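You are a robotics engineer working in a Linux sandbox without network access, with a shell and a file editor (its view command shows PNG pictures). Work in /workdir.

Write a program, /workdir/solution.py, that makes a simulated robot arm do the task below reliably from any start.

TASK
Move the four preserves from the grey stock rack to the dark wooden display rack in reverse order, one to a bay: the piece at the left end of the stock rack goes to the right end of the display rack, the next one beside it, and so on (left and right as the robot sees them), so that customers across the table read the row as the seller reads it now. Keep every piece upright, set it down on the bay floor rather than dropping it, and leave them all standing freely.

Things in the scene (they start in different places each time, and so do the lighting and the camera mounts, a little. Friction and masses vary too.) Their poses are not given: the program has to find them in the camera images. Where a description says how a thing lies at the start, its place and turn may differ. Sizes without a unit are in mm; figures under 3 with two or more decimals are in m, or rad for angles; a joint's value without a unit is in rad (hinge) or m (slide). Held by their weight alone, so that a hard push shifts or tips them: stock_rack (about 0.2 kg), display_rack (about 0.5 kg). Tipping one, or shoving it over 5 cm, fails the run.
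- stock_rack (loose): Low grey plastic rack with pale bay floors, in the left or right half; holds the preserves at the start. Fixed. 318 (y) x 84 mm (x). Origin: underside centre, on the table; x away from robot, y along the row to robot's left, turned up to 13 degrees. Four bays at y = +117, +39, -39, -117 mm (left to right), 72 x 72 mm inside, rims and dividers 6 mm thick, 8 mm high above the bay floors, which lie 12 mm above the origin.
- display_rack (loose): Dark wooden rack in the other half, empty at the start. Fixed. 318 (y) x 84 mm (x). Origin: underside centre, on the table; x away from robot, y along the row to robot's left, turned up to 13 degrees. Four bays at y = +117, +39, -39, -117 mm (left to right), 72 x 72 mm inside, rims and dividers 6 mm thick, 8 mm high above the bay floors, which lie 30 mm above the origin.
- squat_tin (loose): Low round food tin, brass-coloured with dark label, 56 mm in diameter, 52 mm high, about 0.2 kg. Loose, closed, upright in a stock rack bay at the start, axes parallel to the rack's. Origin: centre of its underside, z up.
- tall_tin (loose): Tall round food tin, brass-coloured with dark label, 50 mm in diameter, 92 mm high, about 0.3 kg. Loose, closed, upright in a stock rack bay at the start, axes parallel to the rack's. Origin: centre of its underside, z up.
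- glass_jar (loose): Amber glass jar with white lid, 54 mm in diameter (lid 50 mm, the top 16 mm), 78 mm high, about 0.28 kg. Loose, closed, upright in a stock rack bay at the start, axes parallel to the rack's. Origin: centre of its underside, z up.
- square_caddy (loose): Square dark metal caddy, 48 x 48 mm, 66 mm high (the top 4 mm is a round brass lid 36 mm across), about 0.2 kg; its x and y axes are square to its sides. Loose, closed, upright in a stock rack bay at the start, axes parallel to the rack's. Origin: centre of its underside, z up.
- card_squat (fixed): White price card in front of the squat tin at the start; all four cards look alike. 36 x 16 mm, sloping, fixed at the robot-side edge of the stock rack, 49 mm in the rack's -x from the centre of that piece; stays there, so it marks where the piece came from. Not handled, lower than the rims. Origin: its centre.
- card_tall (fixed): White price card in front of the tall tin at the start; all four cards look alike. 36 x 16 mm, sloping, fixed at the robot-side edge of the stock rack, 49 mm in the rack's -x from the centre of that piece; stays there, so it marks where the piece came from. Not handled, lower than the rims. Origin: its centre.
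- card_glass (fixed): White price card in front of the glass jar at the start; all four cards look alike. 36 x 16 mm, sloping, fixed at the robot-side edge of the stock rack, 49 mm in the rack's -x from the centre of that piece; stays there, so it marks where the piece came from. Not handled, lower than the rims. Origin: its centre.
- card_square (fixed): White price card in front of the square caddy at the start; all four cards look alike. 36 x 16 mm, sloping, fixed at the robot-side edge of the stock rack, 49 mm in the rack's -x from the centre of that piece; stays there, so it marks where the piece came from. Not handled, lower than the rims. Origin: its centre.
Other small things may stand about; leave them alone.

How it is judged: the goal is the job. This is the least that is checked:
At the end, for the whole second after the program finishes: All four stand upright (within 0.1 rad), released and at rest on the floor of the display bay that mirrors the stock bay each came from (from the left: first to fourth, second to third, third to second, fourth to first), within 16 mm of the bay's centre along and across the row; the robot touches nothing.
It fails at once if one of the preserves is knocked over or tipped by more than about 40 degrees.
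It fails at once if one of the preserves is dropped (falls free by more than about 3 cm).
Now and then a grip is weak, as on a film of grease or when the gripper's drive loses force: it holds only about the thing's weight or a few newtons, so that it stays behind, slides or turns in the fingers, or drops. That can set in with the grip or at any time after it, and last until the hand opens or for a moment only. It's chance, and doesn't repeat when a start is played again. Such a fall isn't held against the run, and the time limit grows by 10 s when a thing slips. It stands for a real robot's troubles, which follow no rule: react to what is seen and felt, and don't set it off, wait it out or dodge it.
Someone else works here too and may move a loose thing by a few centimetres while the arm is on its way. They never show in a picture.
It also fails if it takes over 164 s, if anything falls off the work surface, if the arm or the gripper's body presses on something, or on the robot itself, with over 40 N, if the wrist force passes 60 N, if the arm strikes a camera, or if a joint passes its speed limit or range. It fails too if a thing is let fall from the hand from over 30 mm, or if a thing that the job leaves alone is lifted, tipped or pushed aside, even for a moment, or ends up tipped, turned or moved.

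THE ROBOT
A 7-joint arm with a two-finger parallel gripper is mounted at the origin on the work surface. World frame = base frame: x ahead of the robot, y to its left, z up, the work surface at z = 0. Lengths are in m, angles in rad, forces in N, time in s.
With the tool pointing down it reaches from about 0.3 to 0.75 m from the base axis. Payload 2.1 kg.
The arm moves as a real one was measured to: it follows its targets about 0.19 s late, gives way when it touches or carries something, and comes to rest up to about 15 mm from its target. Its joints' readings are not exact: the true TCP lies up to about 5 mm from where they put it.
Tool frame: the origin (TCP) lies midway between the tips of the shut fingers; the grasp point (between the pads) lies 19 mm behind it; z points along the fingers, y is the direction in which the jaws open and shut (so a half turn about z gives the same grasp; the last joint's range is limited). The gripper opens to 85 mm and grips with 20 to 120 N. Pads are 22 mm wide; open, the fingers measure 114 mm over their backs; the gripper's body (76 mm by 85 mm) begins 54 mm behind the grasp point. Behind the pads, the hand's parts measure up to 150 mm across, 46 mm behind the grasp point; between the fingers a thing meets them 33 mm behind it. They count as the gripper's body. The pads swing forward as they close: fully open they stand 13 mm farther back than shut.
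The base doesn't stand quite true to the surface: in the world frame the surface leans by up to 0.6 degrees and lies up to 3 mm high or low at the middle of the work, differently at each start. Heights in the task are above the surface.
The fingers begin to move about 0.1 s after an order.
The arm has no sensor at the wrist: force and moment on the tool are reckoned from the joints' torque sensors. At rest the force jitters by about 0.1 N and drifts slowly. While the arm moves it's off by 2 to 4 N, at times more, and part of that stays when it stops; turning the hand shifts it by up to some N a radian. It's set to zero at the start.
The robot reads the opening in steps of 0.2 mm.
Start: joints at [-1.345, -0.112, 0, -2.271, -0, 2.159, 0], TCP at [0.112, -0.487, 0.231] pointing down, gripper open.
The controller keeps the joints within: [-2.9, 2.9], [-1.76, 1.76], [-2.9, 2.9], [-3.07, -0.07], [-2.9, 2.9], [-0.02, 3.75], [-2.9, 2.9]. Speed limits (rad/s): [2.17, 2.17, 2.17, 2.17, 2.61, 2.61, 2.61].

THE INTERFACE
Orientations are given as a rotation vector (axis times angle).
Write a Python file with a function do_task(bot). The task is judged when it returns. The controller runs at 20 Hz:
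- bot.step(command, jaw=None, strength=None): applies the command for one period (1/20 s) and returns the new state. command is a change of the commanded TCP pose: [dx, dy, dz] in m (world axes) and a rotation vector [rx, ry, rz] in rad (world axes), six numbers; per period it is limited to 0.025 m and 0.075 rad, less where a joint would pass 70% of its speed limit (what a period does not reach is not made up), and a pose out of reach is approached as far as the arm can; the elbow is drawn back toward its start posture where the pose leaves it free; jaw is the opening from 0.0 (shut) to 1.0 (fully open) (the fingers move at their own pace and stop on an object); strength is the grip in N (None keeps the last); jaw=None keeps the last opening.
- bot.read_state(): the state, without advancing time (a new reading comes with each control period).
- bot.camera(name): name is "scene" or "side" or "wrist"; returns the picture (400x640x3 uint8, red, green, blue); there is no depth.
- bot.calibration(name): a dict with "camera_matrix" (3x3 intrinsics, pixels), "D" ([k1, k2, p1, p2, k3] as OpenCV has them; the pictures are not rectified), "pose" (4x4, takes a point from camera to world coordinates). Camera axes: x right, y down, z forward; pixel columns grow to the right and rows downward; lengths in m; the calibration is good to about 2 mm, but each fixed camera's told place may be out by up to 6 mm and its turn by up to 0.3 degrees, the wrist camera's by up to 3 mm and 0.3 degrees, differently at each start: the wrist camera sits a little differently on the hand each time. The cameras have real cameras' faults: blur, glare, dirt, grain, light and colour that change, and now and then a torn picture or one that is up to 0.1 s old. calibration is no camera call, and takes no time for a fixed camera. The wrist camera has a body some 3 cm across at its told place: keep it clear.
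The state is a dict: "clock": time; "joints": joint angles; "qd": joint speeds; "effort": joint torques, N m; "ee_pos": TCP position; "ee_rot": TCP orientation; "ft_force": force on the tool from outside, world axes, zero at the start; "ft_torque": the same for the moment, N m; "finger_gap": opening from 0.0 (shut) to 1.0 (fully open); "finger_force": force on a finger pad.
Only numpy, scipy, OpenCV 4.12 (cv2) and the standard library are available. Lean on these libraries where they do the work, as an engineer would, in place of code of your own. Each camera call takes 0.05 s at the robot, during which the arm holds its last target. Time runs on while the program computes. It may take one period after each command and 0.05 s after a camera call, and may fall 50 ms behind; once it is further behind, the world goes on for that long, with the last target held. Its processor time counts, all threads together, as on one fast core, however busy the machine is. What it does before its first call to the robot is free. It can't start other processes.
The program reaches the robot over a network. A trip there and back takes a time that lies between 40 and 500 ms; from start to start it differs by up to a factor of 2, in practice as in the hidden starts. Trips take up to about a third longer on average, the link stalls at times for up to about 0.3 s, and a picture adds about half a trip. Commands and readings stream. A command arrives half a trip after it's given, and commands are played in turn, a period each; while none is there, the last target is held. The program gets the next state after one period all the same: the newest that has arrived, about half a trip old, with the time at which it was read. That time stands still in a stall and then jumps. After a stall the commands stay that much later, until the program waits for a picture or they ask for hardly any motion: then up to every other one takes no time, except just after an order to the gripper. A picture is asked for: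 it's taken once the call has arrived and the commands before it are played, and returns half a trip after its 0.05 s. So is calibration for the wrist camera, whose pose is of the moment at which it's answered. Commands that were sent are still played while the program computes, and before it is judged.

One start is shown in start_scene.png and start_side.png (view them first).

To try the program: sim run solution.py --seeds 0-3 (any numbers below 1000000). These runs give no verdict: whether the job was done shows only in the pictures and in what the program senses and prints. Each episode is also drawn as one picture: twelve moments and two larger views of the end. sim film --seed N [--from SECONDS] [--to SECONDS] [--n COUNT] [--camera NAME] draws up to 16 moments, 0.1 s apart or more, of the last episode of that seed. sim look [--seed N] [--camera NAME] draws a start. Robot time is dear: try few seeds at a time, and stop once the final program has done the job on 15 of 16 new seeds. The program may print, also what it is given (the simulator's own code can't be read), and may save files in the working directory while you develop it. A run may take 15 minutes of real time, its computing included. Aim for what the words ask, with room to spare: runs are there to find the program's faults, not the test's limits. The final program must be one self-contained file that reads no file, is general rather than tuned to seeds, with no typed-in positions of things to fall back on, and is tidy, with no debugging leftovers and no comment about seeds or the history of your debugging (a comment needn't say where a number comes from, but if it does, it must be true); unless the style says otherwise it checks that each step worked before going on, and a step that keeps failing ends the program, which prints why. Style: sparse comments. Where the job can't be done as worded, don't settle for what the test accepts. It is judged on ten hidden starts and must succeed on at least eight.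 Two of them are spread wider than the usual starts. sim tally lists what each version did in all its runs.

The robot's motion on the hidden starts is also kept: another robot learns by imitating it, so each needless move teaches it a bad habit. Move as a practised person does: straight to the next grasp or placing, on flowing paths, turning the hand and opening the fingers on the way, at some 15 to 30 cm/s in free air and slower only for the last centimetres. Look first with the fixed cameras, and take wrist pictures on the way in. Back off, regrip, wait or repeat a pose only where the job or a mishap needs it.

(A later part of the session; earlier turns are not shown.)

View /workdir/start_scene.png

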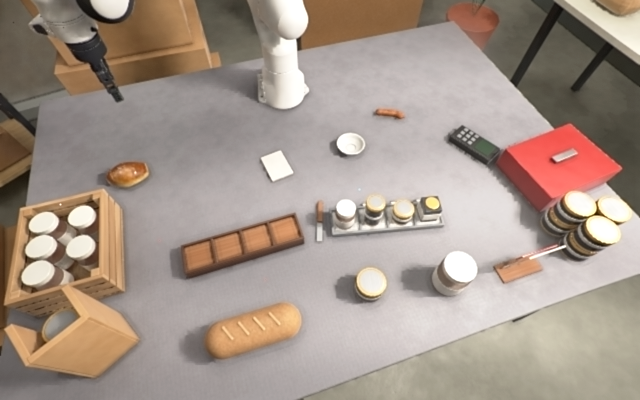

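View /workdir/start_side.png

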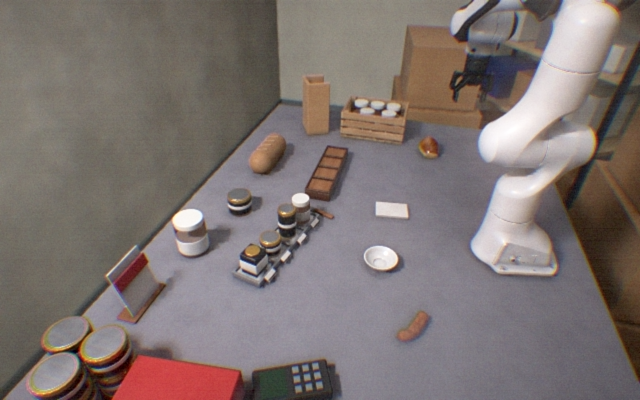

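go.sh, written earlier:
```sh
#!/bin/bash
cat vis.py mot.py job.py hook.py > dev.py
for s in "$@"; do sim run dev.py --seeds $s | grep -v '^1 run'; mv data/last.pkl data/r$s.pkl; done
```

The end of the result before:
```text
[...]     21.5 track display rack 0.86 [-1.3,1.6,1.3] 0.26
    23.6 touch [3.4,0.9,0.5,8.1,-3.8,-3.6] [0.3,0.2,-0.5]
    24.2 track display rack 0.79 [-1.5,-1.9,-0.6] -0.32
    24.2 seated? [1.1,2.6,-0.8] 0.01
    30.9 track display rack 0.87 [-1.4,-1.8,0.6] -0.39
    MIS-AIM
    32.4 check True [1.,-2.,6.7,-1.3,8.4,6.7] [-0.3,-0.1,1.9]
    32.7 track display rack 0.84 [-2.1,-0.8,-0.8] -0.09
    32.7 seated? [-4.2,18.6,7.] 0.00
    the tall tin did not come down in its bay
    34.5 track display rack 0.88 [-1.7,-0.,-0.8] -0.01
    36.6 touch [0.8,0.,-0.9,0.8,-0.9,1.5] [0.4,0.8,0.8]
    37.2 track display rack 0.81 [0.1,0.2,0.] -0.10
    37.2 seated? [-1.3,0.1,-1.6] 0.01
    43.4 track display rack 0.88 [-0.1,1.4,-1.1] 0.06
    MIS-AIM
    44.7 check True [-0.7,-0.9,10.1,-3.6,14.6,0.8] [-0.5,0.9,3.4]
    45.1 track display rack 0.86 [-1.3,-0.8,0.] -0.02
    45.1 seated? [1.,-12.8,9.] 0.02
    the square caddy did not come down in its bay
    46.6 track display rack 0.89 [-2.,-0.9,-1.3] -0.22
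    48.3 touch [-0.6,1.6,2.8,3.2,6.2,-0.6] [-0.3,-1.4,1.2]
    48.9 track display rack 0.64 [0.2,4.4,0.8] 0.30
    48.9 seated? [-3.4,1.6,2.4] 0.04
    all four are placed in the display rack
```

```bash
cd /workdir; python3 build.py; grep -n 'D(\|DV(' solution.py; awk 'length>112{print FILENAME":"FNR": "length}' solution.py; wc -l solution.py; sim run solution.py --seeds 100-107 | tee f1.txt
```

```text
384:        maps.append(cv2.filter2D(evidence, -1, inner / inner.sum() - 0.7 * border / border.sum(),
solution.py:892: 114
990 solution.py
seed 100: ran (49.62 s, 0.54 s of it while the program computed)
  peaks (forces smoothed over 0.04 s; joint_speed as a share of its limit): {'wrist_N': 7.37, 'joint_speed': 0.45}
  printed:
    left to right: glass jar, squat tin, tall tin, square caddy
    the grip on the squat tin has gone weak
    all four are placed in the display rack
seed 101: ran (46.77 s, 0.72 s of it while the program computed)
  peaks (forces smoothed over 0.04 s; joint_speed as a share of its limit): {'wrist_N': 7.62, 'joint_speed': 0.31}
  printed:
    left to right: square caddy, tall tin, glass jar, squat tin
    all four are placed in the display rack
seed 102: ran (54.38 s, 0.9 s of it while the program computed)
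  peaks (forces smoothed over 0.04 s; joint_speed as a share of its limit): {'wrist_N': 18.89, 'joint_speed': 0.4}; upsets: ['display_rack was moved 26 mm at 10.4 s']
  printed:
    left to right: squat tin, tall tin, square caddy, glass jar
    the grip on the square caddy has gone weak
    the grip on the glass jar has gone weak
    all four are placed in the display rack
seed 103: ran (46.5 s, 0.78 s of it while the program computed)
  peaks (forces smoothed over 0.04 s; joint_speed as a share of its limit): {'wrist_N': 8.25, 'joint_speed': 0.29}; upsets: ['display_rack was moved 18 mm at 5.1 s']
  printed:
    left to right: squat tin, square caddy, tall tin, glass jar
    the grip on the square caddy has gone weak
    the grip on the glass jar has gone weak
    all four are placed in the display rack
seed 104: ran (45.82 s, 0.97 s of it while the program computed)
  peaks (forces smoothed over 0.04 s; joint_speed as a share of its limit): {'wrist_N': 7.46, 'joint_speed': 0.42}
  printed:
    left to right: tall tin, squat tin, glass jar, square caddy
    the grip on the tall tin has gone weak
    all four are placed in the display rack
seed 105: ran (46.97 s, 0.69 s of it while the program computed)
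  peaks (forces smoothed over 0.04 s; joint_speed as a share of its limit): {'wrist_N': 6.64, 'joint_speed': 0.39}; upsets: ['display_rack was moved 29 mm at 9.6 s']
  printed:
    left to right: square caddy, squat tin, glass jar, tall tin
    all four are placed in the display rack
seed 106: ran (43.94 s, 0.42 s of it while the program computed)
  peaks (forces smoothed over 0.04 s; joint_speed as a share of its limit): {'wrist_N': 7.4, 'joint_speed': 0.33}
  printed:
    left to right: tall tin, squat tin, square caddy, glass jar
    all four are placed in the display rack
seed 107: ran (48.6 s, 0.82 s of it while the program computed)
  peaks (forces smoothed over 0.04 s; joint_speed as a share of its limit): {'wrist_N': 7.55, 'joint_speed': 0.37}
  printed:
    left to right: glass jar, square caddy, tall tin, squat tin
    the grip on the glass jar has gone weak
    all four are placed in the display rack
seed 100 drawn, picture: /workdir/pics/film_58_100.png
seed 101 drawn, picture: /workdir/pics/film_58_101.png
seed 102 drawn, picture: /workdir/pics/film_58_102.png
seed 103 drawn, picture: /workdir/pics/film_58_103.png
seed 104 drawn, picture: /workdir/pics/film_58_104.png
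seed 105 drawn, picture: /workdir/pics/film_58_105.png
seed 106 drawn, picture: /workdir/pics/film_58_106.png
seed 107 drawn, picture: /workdir/pics/film_58_107.png
8 run
```

```bash
cd /workdir; cat > ends.py <<'E'
import cv2,sys,glob,numpy as np
rows=[]
for s in sys.argv[1:]:
    f=sorted(glob.glob(f'pics/film_*_{s}.png'),key=lambda f:int(f.split('_')[1]))[-1];im=cv2.imread(f)
    a=cv2.resize(im[60:180,40:260],(660,360),interpolation=cv2.INTER_CUBIC);b=cv2.resize(im[510:630,940:1160],(660,360),interpolation=cv2.INTER_CUBIC)
    r=np.hstack([a,b,cv2.resize(im[675:,150:450],(240,360)),cv2.resize(im[760:,650:1050],(395,360))]);cv2.putText(r,s,(5,25),0,.9,(0,255,255),2);rows.append(r)
cv2.imwrite('z.png',np.vstack(rows[:4]));cv2.imwrite('z2.png',np.vstack(rows[4:]))
E
python3 ends.py 100 101 102 103 104 105 106 107; ./go.sh 103 > o.txt; grep 'ran\|weak\|seated\|peaks' o.txt; python3 slips.py 103
```

View /workdir/z.png

View /workdir/z2.png

```text
seed 103: ran (42.96 s, 1.04 s of it while the program computed)
  peaks (forces smoothed over 0.04 s; joint_speed as a share of its limit): {'wrist_N': 8.39, 'joint_speed': 0.29}; upsets: ['display_rack was moved 18 mm at 5.2 s']
    10.4 seated? [-1.1,-0.5,-4.1] 0.02
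    19.5 seated? [-1.4,-0.,0.] 0.04
    29.4 seated? [0.2,-1.6,-1.3] 0.02
    40.5 seated? [0.8,-1.7,2.8] 0.00
103
```

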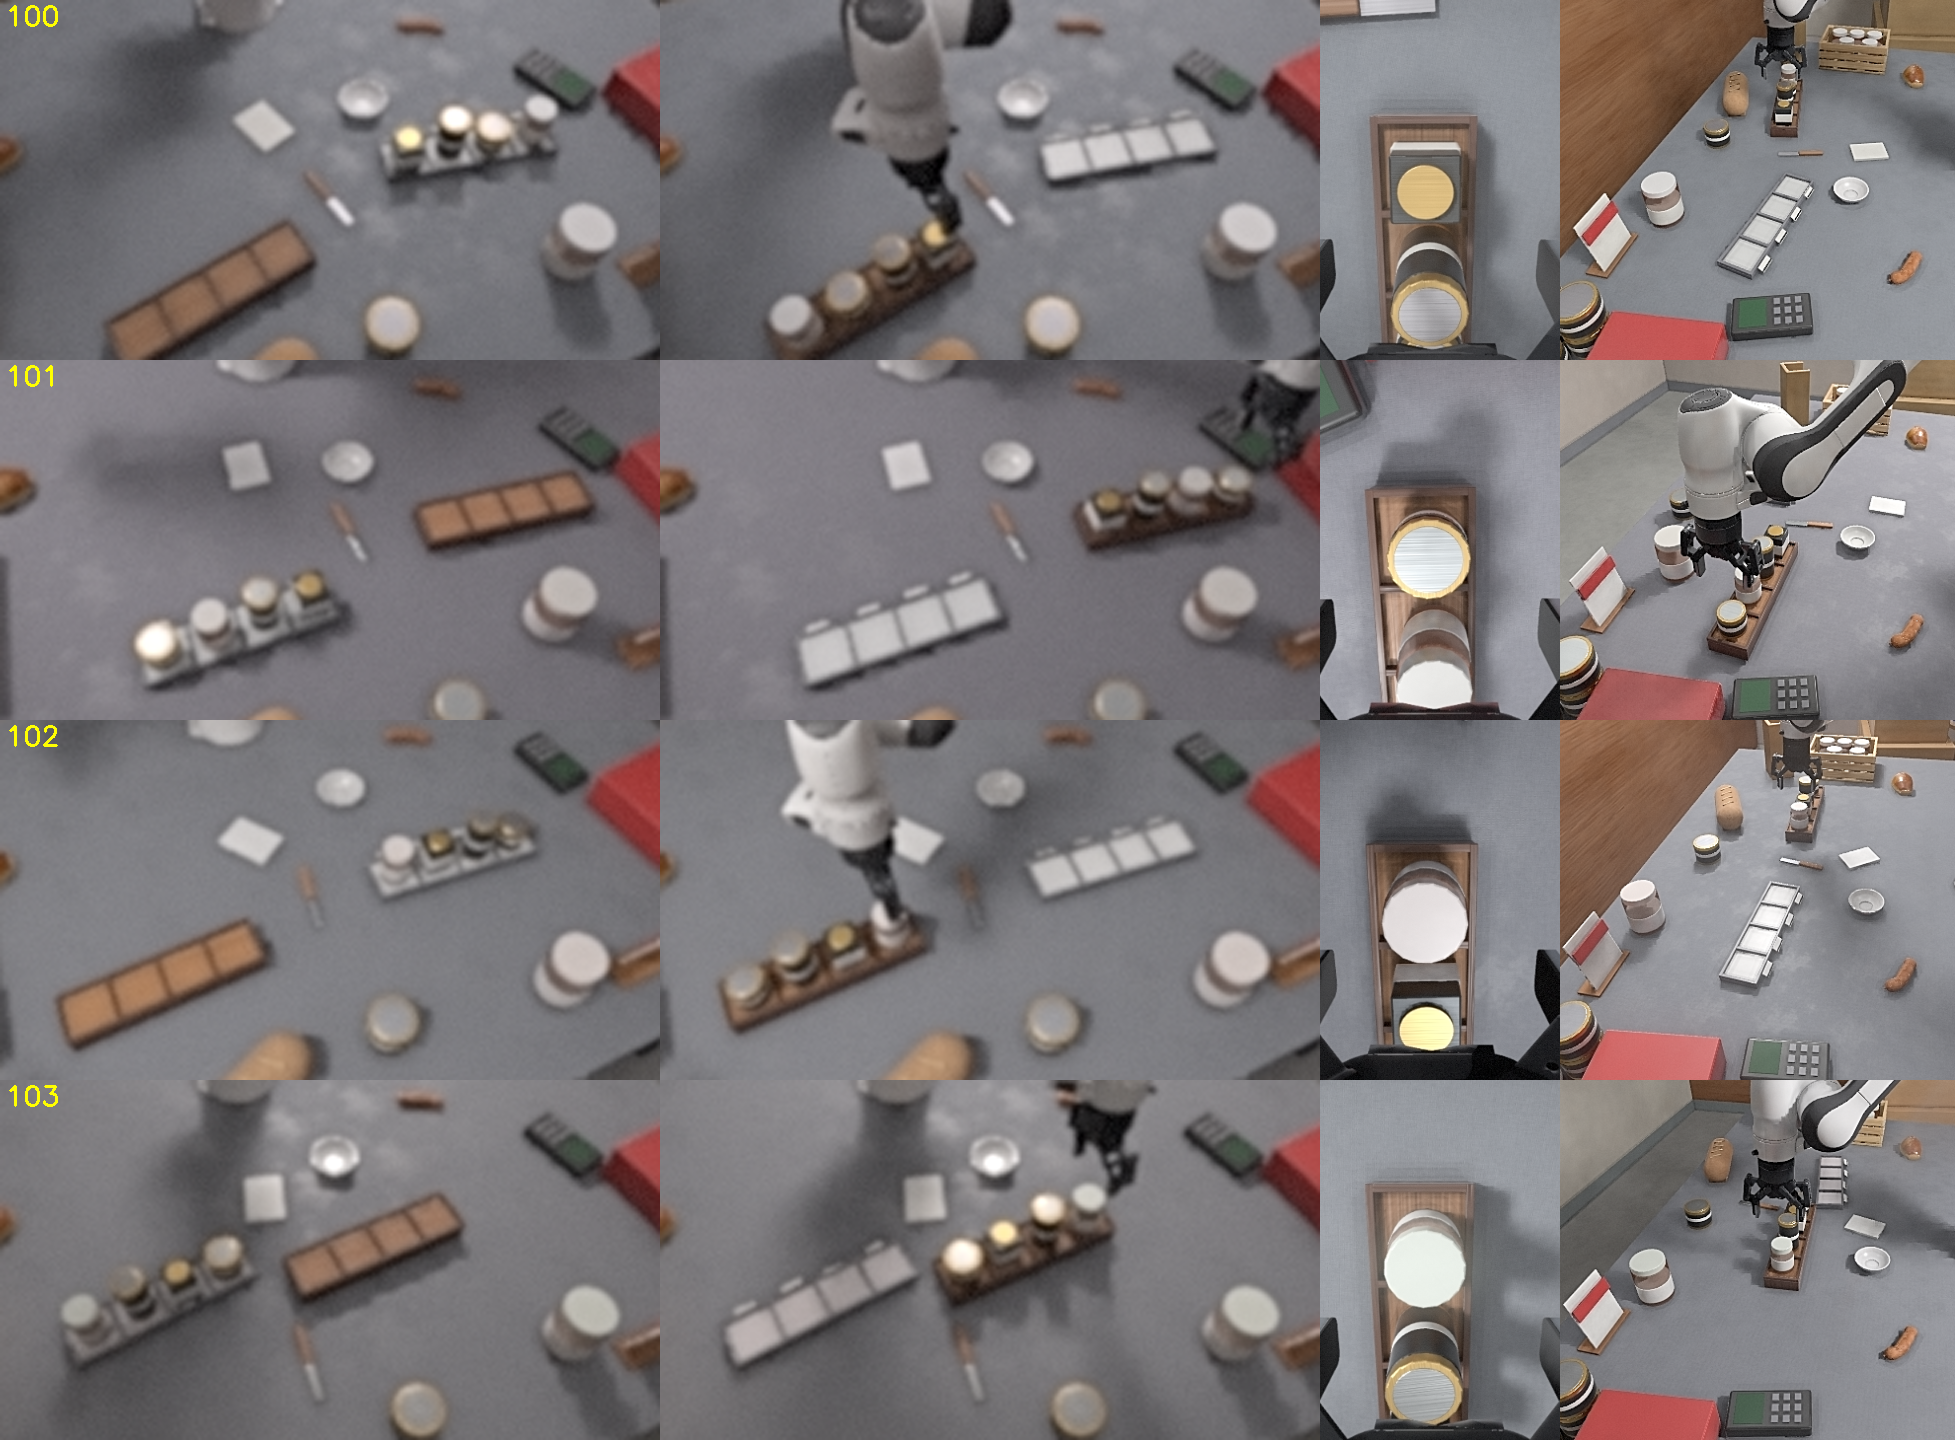

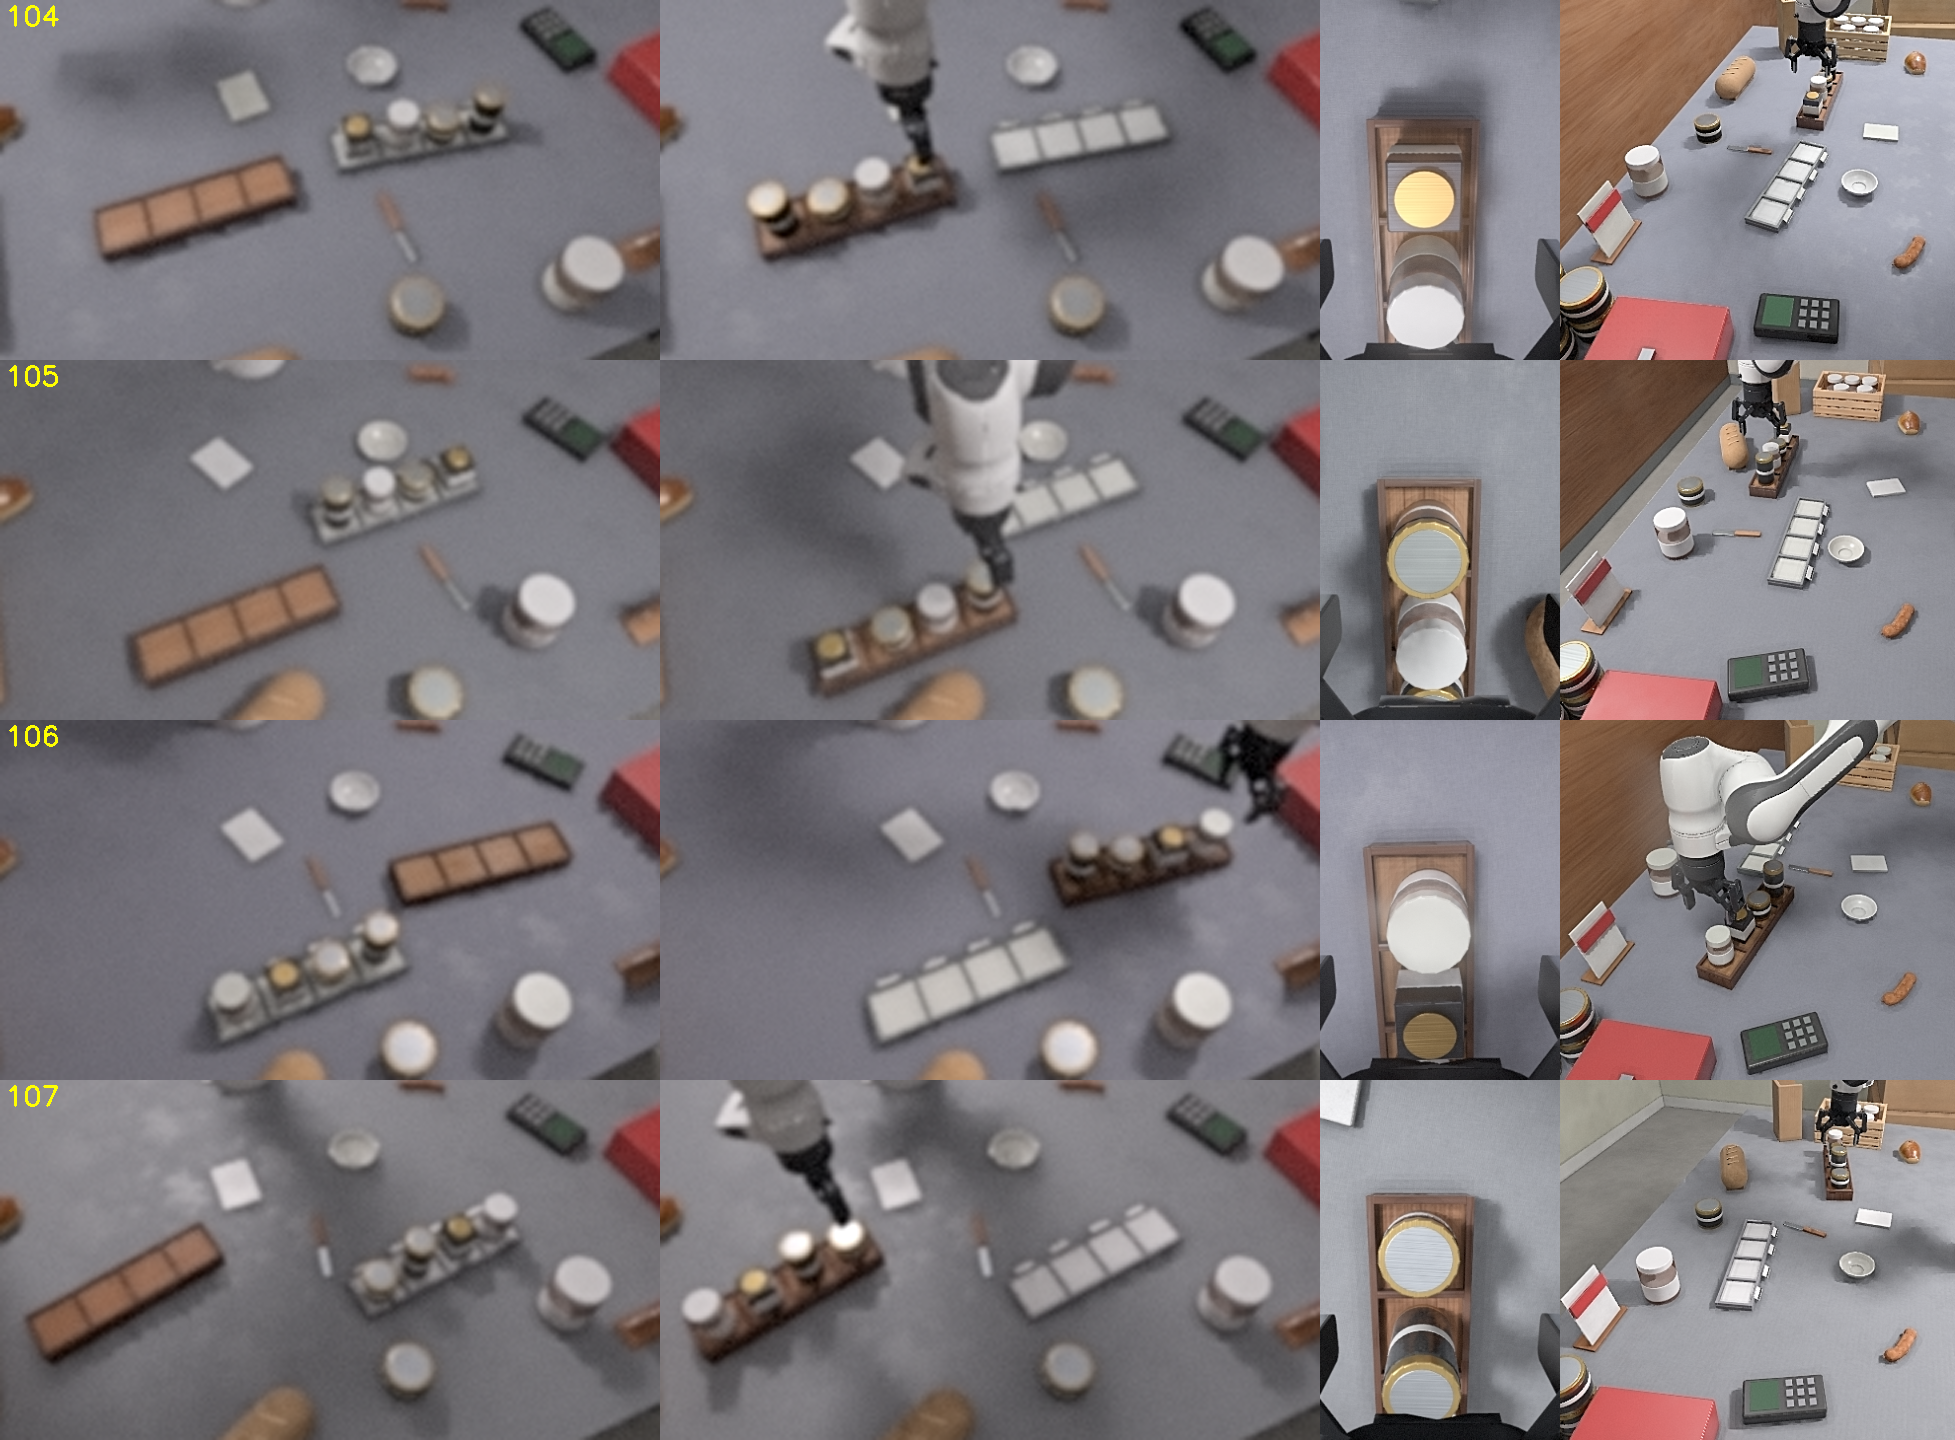

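```bash
cd /workdir; python3 - <<'E'
import pickle,numpy as np,cv2
S=pickle.load(open('data/r103.pkl','rb'))['steps'];t=np.array([s[2]['clock'] for s in S]);p=np.array([s[2]['ee_pos'] for s in S])
t,i=np.unique(t,return_index=True);p=p[i];tt=np.arange(0,t[-1],.05);P=np.stack([np.interp(tt,t,x) for x in p.T],1);v=np.linalg.norm(np.gradient(P,.05,axis=0),axis=1)
print('still share',(v<.01).mean().round(2),'max',v.max().round(2),'length',(v.sum()*.05).round(2))
im=np.full((700,1500,3),255,'u1')
cv2.polylines(im,[np.int32(np.c_[tt*34,300-v*800])],False,(0,0,0))
cv2.polylines(im,[np.int32(np.c_[750-P[:,1]*1400,690-P[:,2]*1400])],False,(200,0,0));cv2.imwrite('m.png',im)
E
sim run solution.py --seeds 108-115 | grep -v 'drawn\|printed' | tee f2.txt; python3 ends.py 108 109 110 111 112 113 114 115
```

View /workdir/m.png

View /workdir/z.png

View /workdir/z2.png

```text
still share 0.32 max 0.32 length 4.32
seed 108: ran (55.65 s, 0.72 s of it while the program computed)
  peaks (forces smoothed over 0.04 s; joint_speed as a share of its limit): {'wrist_N': 9.88, 'joint_speed': 0.43}; upsets: ['display_rack was moved 27 mm at 12.5 s']
    left to right: squat tin, square caddy, glass jar, tall tin
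    the grip on the squat tin has gone weak
    the glass jar slipped out of the fingers
    all four are placed in the display rack
seed 109: ran (44.56 s, 0.72 s of it while the program computed)
  peaks (forces smoothed over 0.04 s; joint_speed as a share of its limit): {'wrist_N': 7.83, 'joint_speed': 0.35}
    left to right: glass jar, tall tin, squat tin, square caddy
    all four are placed in the display rack
seed 110: ran (43.56 s, 0.84 s of it while the program computed)
  peaks (forces smoothed over 0.04 s; joint_speed as a share of its limit): {'wrist_N': 8.17, 'joint_speed': 0.32}
    left to right: squat tin, tall tin, glass jar, square caddy
    the grip on the glass jar has gone weak
    all four are placed in the display rack
seed 111: ran (47.09 s, 1.01 s of it while the program computed)
  peaks (forces smoothed over 0.04 s; joint_speed as a share of its limit): {'wrist_N': 7.58, 'joint_speed': 0.47}
    left to right: glass jar, tall tin, square caddy, squat tin
    all four are placed in the display rack
seed 112: ran (49.32 s, 0.63 s of it while the program computed)
  peaks (forces smoothed over 0.04 s; joint_speed as a share of its limit): {'wrist_N': 8.29, 'joint_speed': 0.46}
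    left to right: glass jar, square caddy, squat tin, tall tin
    all four are placed in the display rack
seed 113: ran (42.79 s, 0.84 s of it while the program computed)
  peaks (forces smoothed over 0.04 s; joint_speed as a share of its limit): {'wrist_N': 7.58, 'joint_speed': 0.37}
    left to right: tall tin, glass jar, square caddy, squat tin
    all four are placed in the display rack
seed 114: ran (50.23 s, 0.71 s of it while the program computed)
  peaks (forces smoothed over 0.04 s; joint_speed as a share of its limit): {'wrist_N': 9.75, 'joint_speed': 0.3}
    left to right: glass jar, tall tin, square caddy, squat tin
    the grip on the glass jar has gone weak
    the grip on the glass jar has gone weak
    all four are placed in the display rack
seed 115: ran (53.03 s, 1.06 s of it while the program computed)
  peaks (forces smoothed over 0.04 s; joint_speed as a share of its limit): {'wrist_N': 7.21, 'joint_speed': 0.39}
    left to right: square caddy, tall tin, squat tin, glass jar
    all four are placed in the display rack
8 run
```

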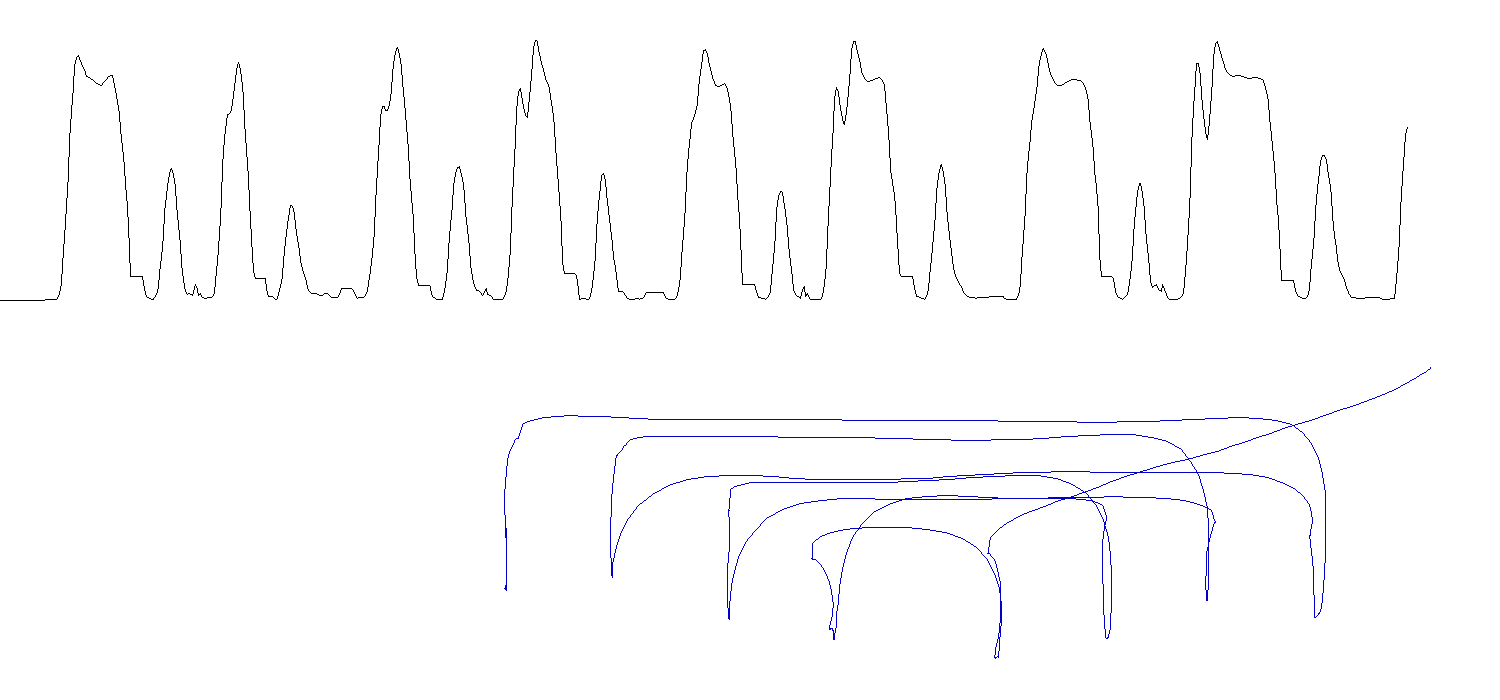

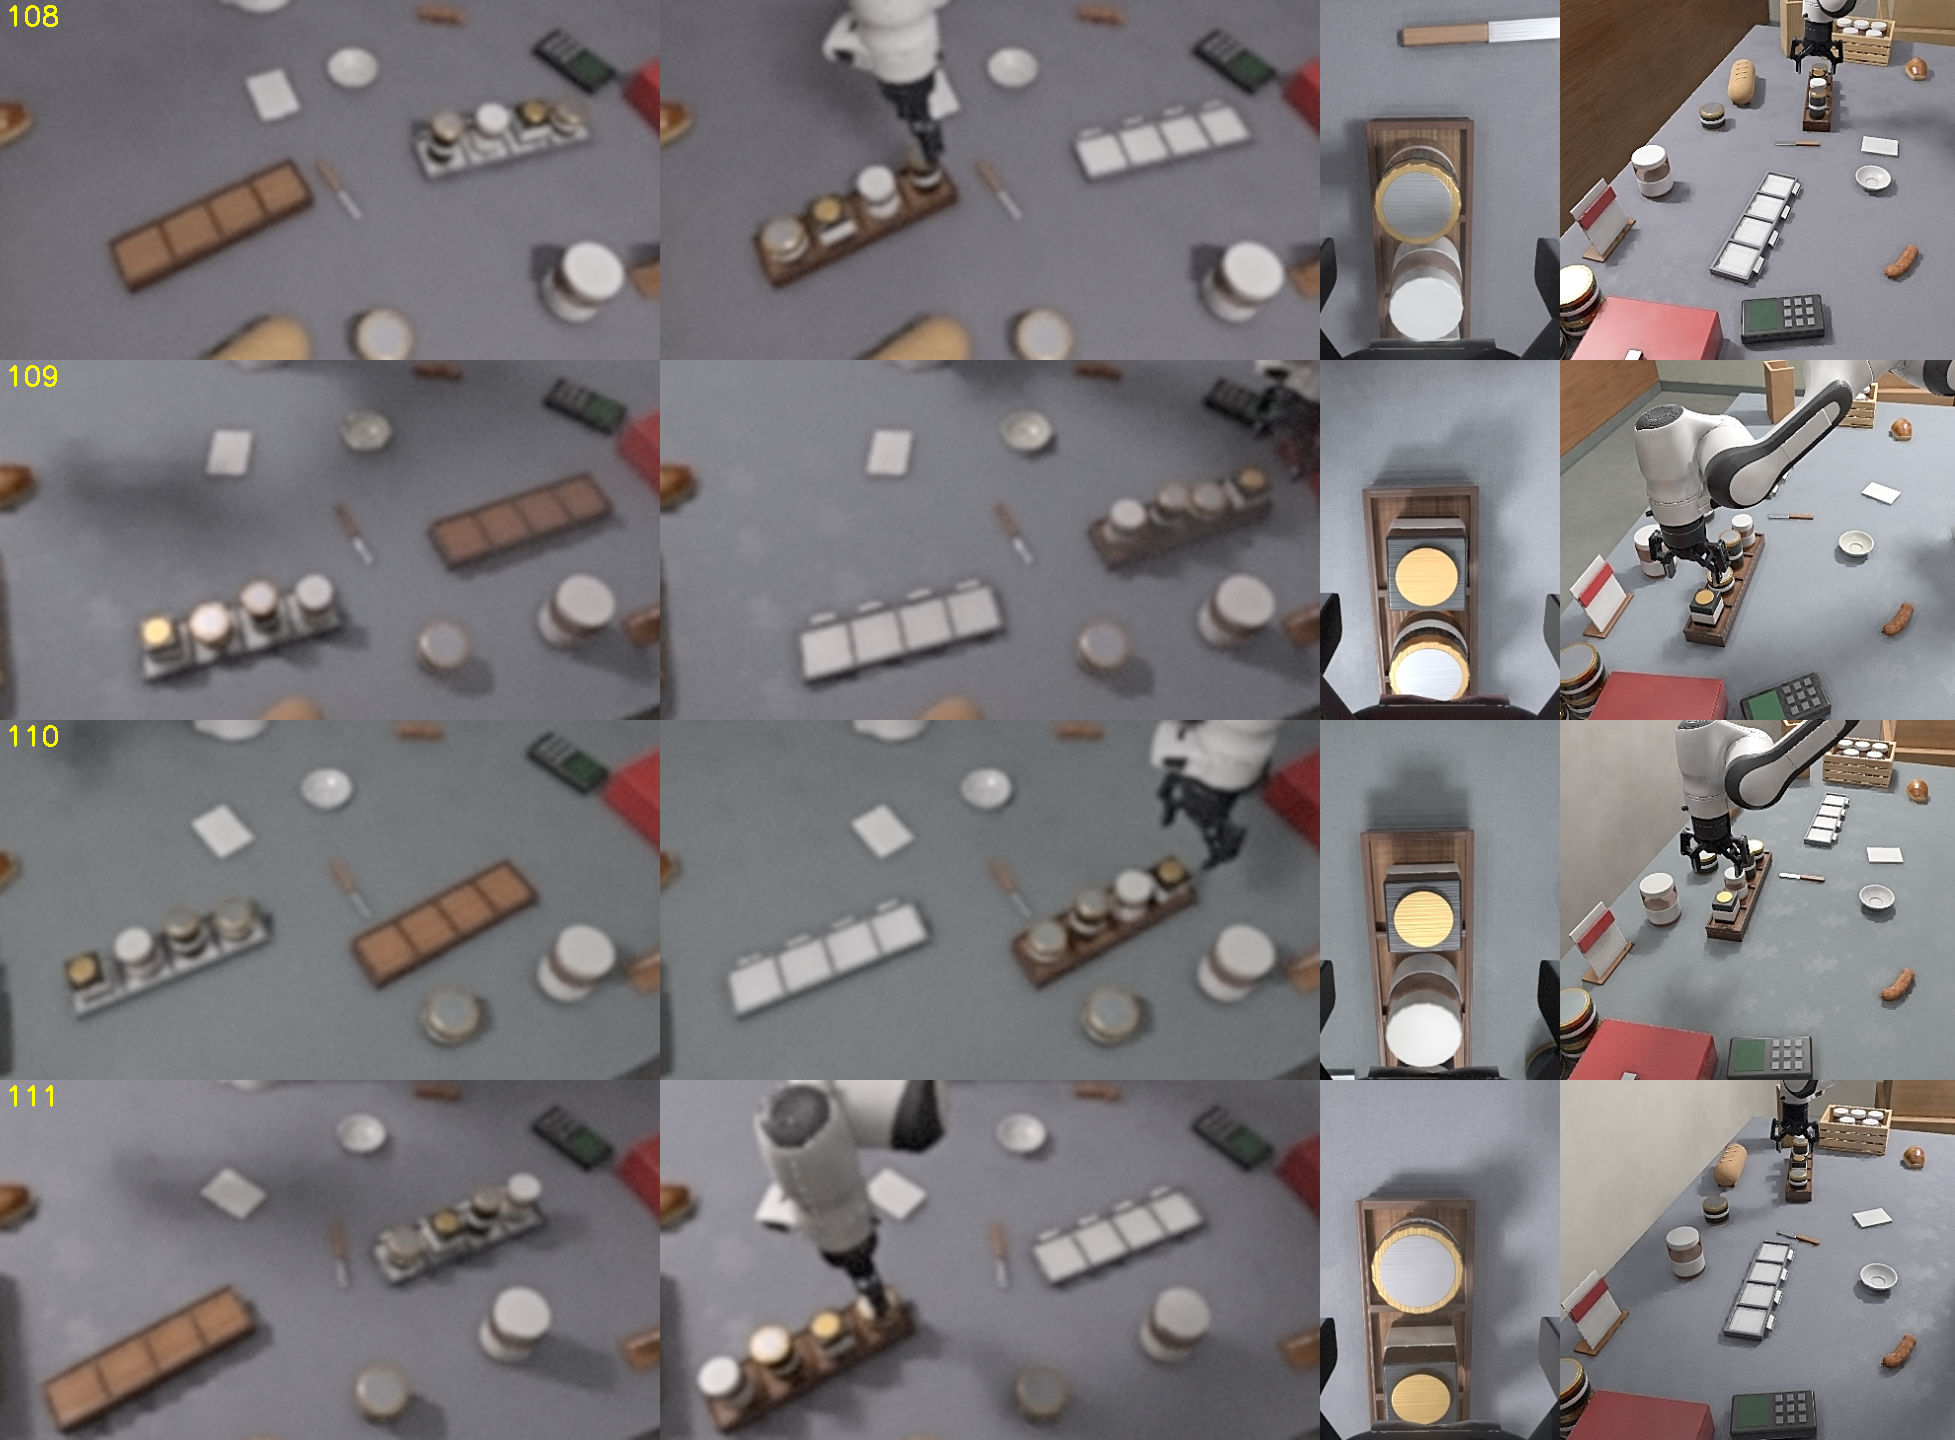

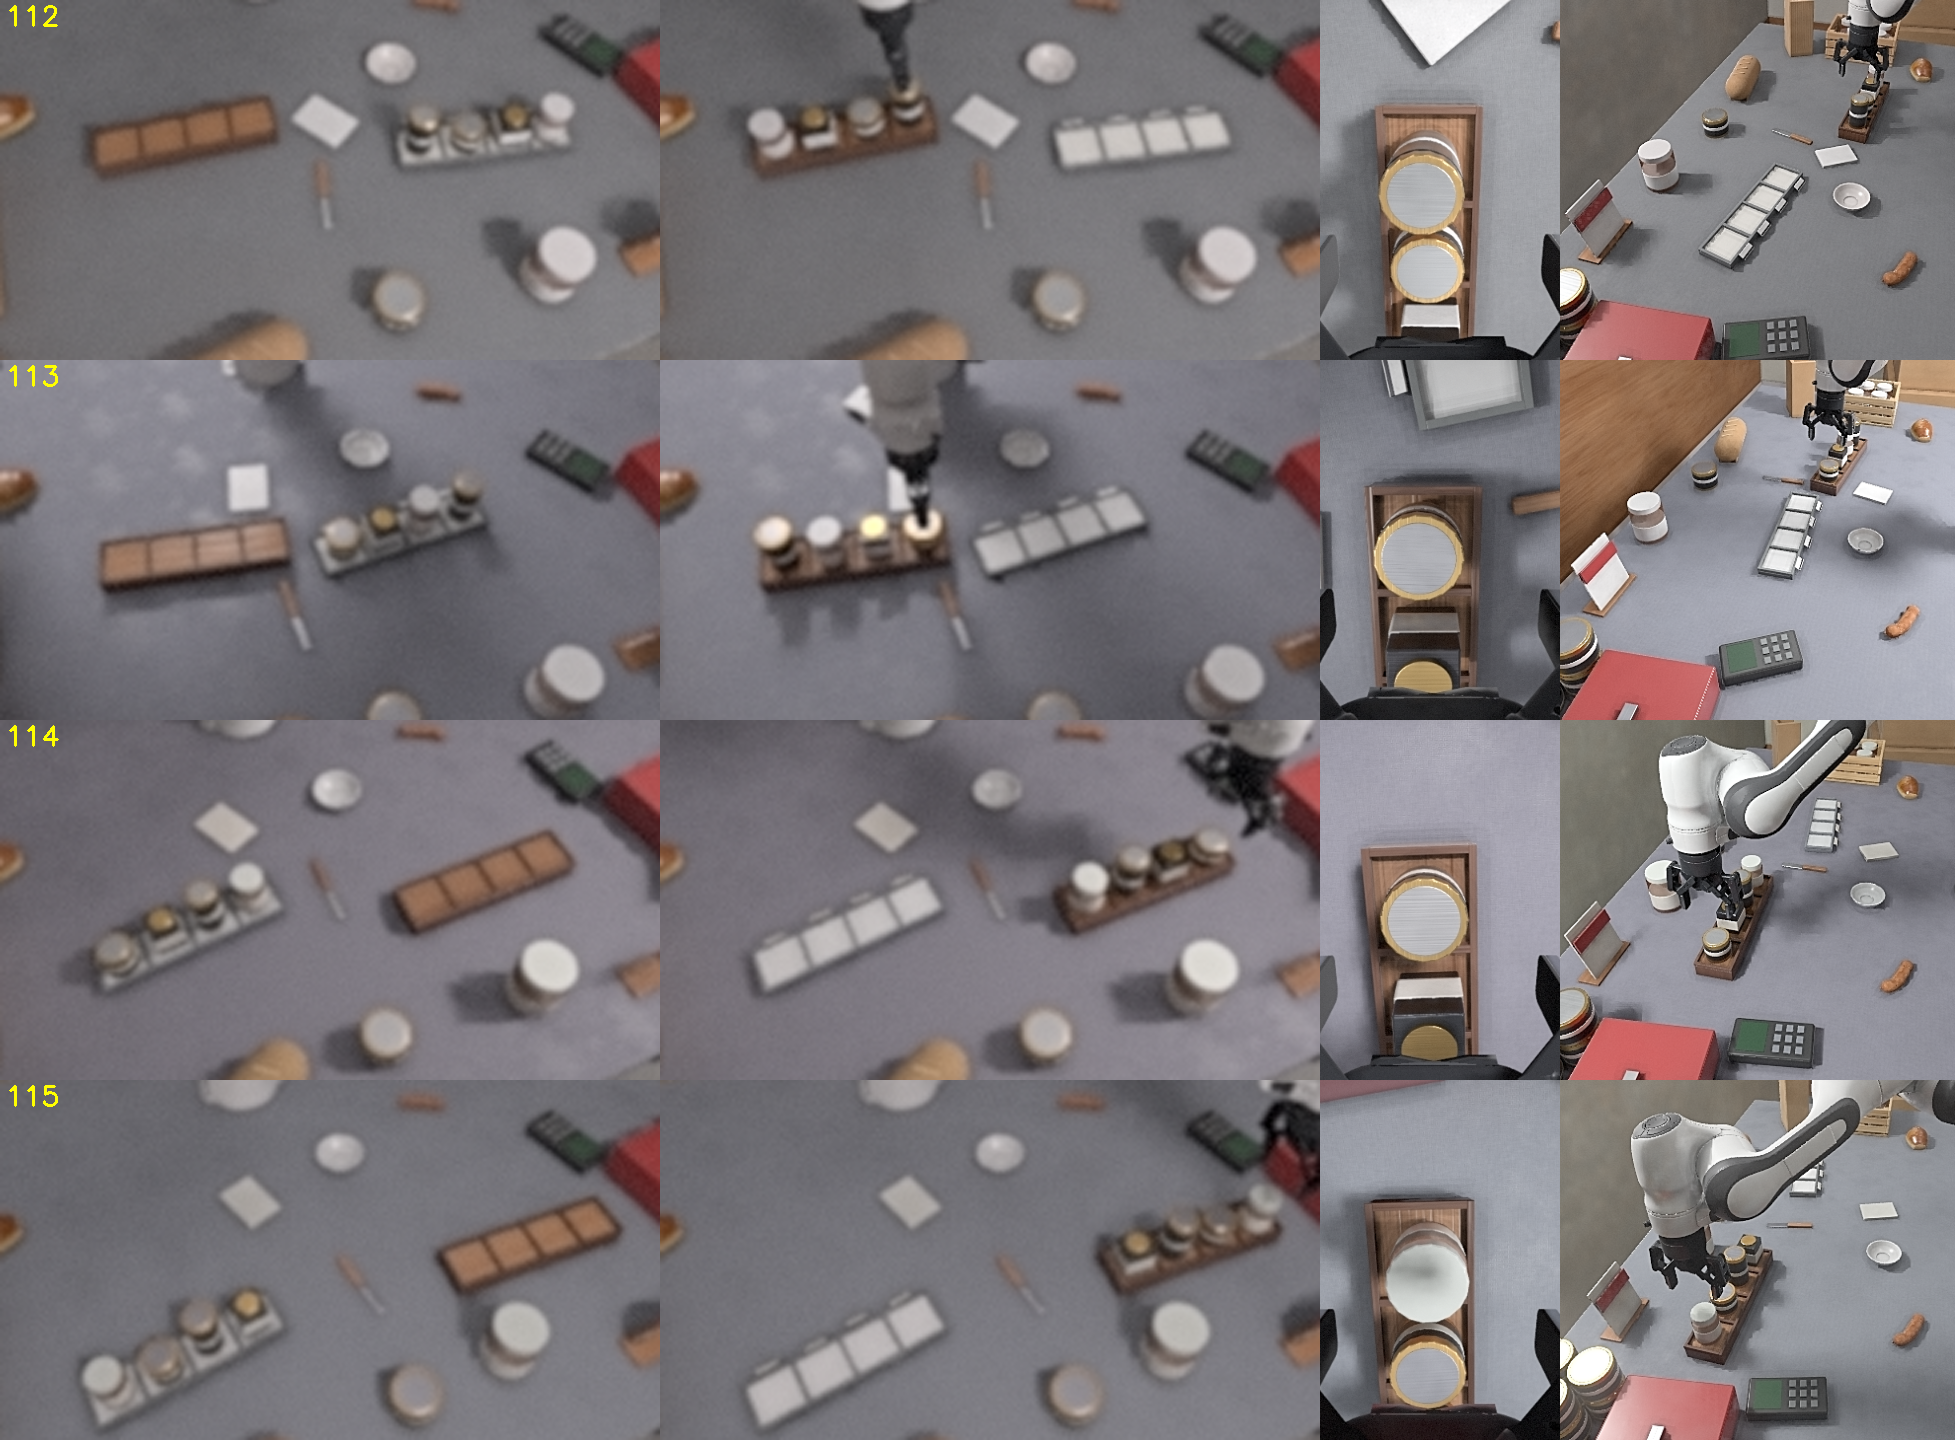

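```bash
cd /workdir; sim film --seed 108 --from 31 --to 43 --n 16 --camera side; sim tally | tail -8; grep -n 'open(\|pickle\|seed' solution.py; grep -c '#' solution.py; cp $(ls -t pics/part_* | head -1) z.png
```

View /workdir/z.png

```text
picture: /workdir/pics/part_2_108.png
version 7, dev.py: 1 runs, on seeds 6; peak wrist force 7 N, highest fall 71 mm, largest shift of a thing to be left alone 9 mm
version 8, dev.py: 6 runs, on seeds 7-12; peak wrist force 9 N, highest fall 1 mm, largest shift of a thing to be left alone 0 mm
version 9, dev.py: 6 runs, on seeds 13-18; peak wrist force 11 N, highest fall 0 mm, largest shift of a thing to be left alone 0 mm
version 10, dev.py: 1 runs, on seeds 19; peak wrist force 20 N, highest fall 46 mm, largest shift of a thing to be left alone 0 mm
version 11, dev.py: 1 runs, on seeds 20; peak wrist force 9 N, highest fall 20 mm, largest shift of a thing to be left alone 0 mm
version 12, dev.py: 1 runs, on seeds 21; peak wrist force 9 N, highest fall 0 mm, largest shift of a thing to be left alone 0 mm
version 13, solution.py as it stands: 16 runs, on seeds 100-115; peak wrist force 19 N, highest fall 0 mm, largest shift of a thing to be left alone 0 mm
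version 14, dev.py: 1 runs, on seeds 103; peak wrist force 8 N, highest fall 0 mm, largest shift of a thing to be left alone 0 mm
11
```

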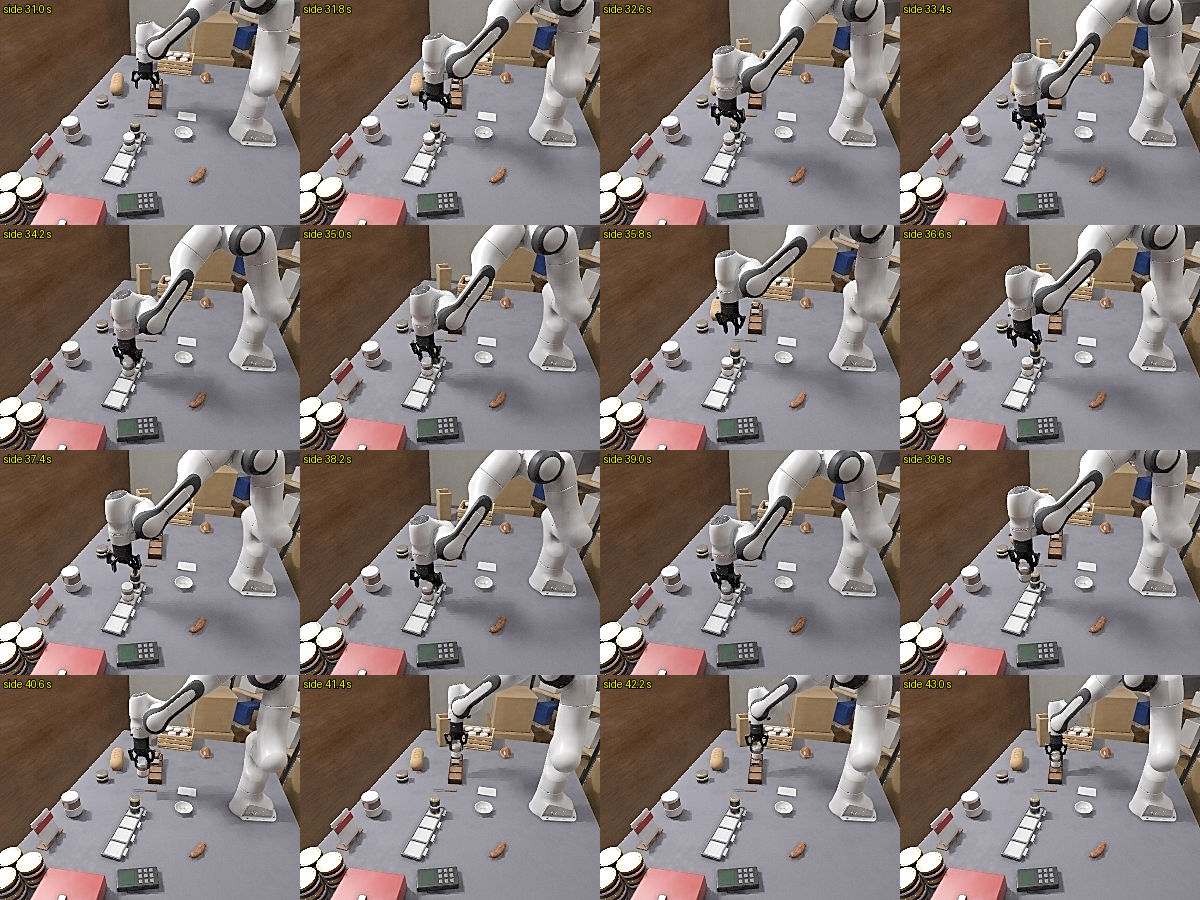

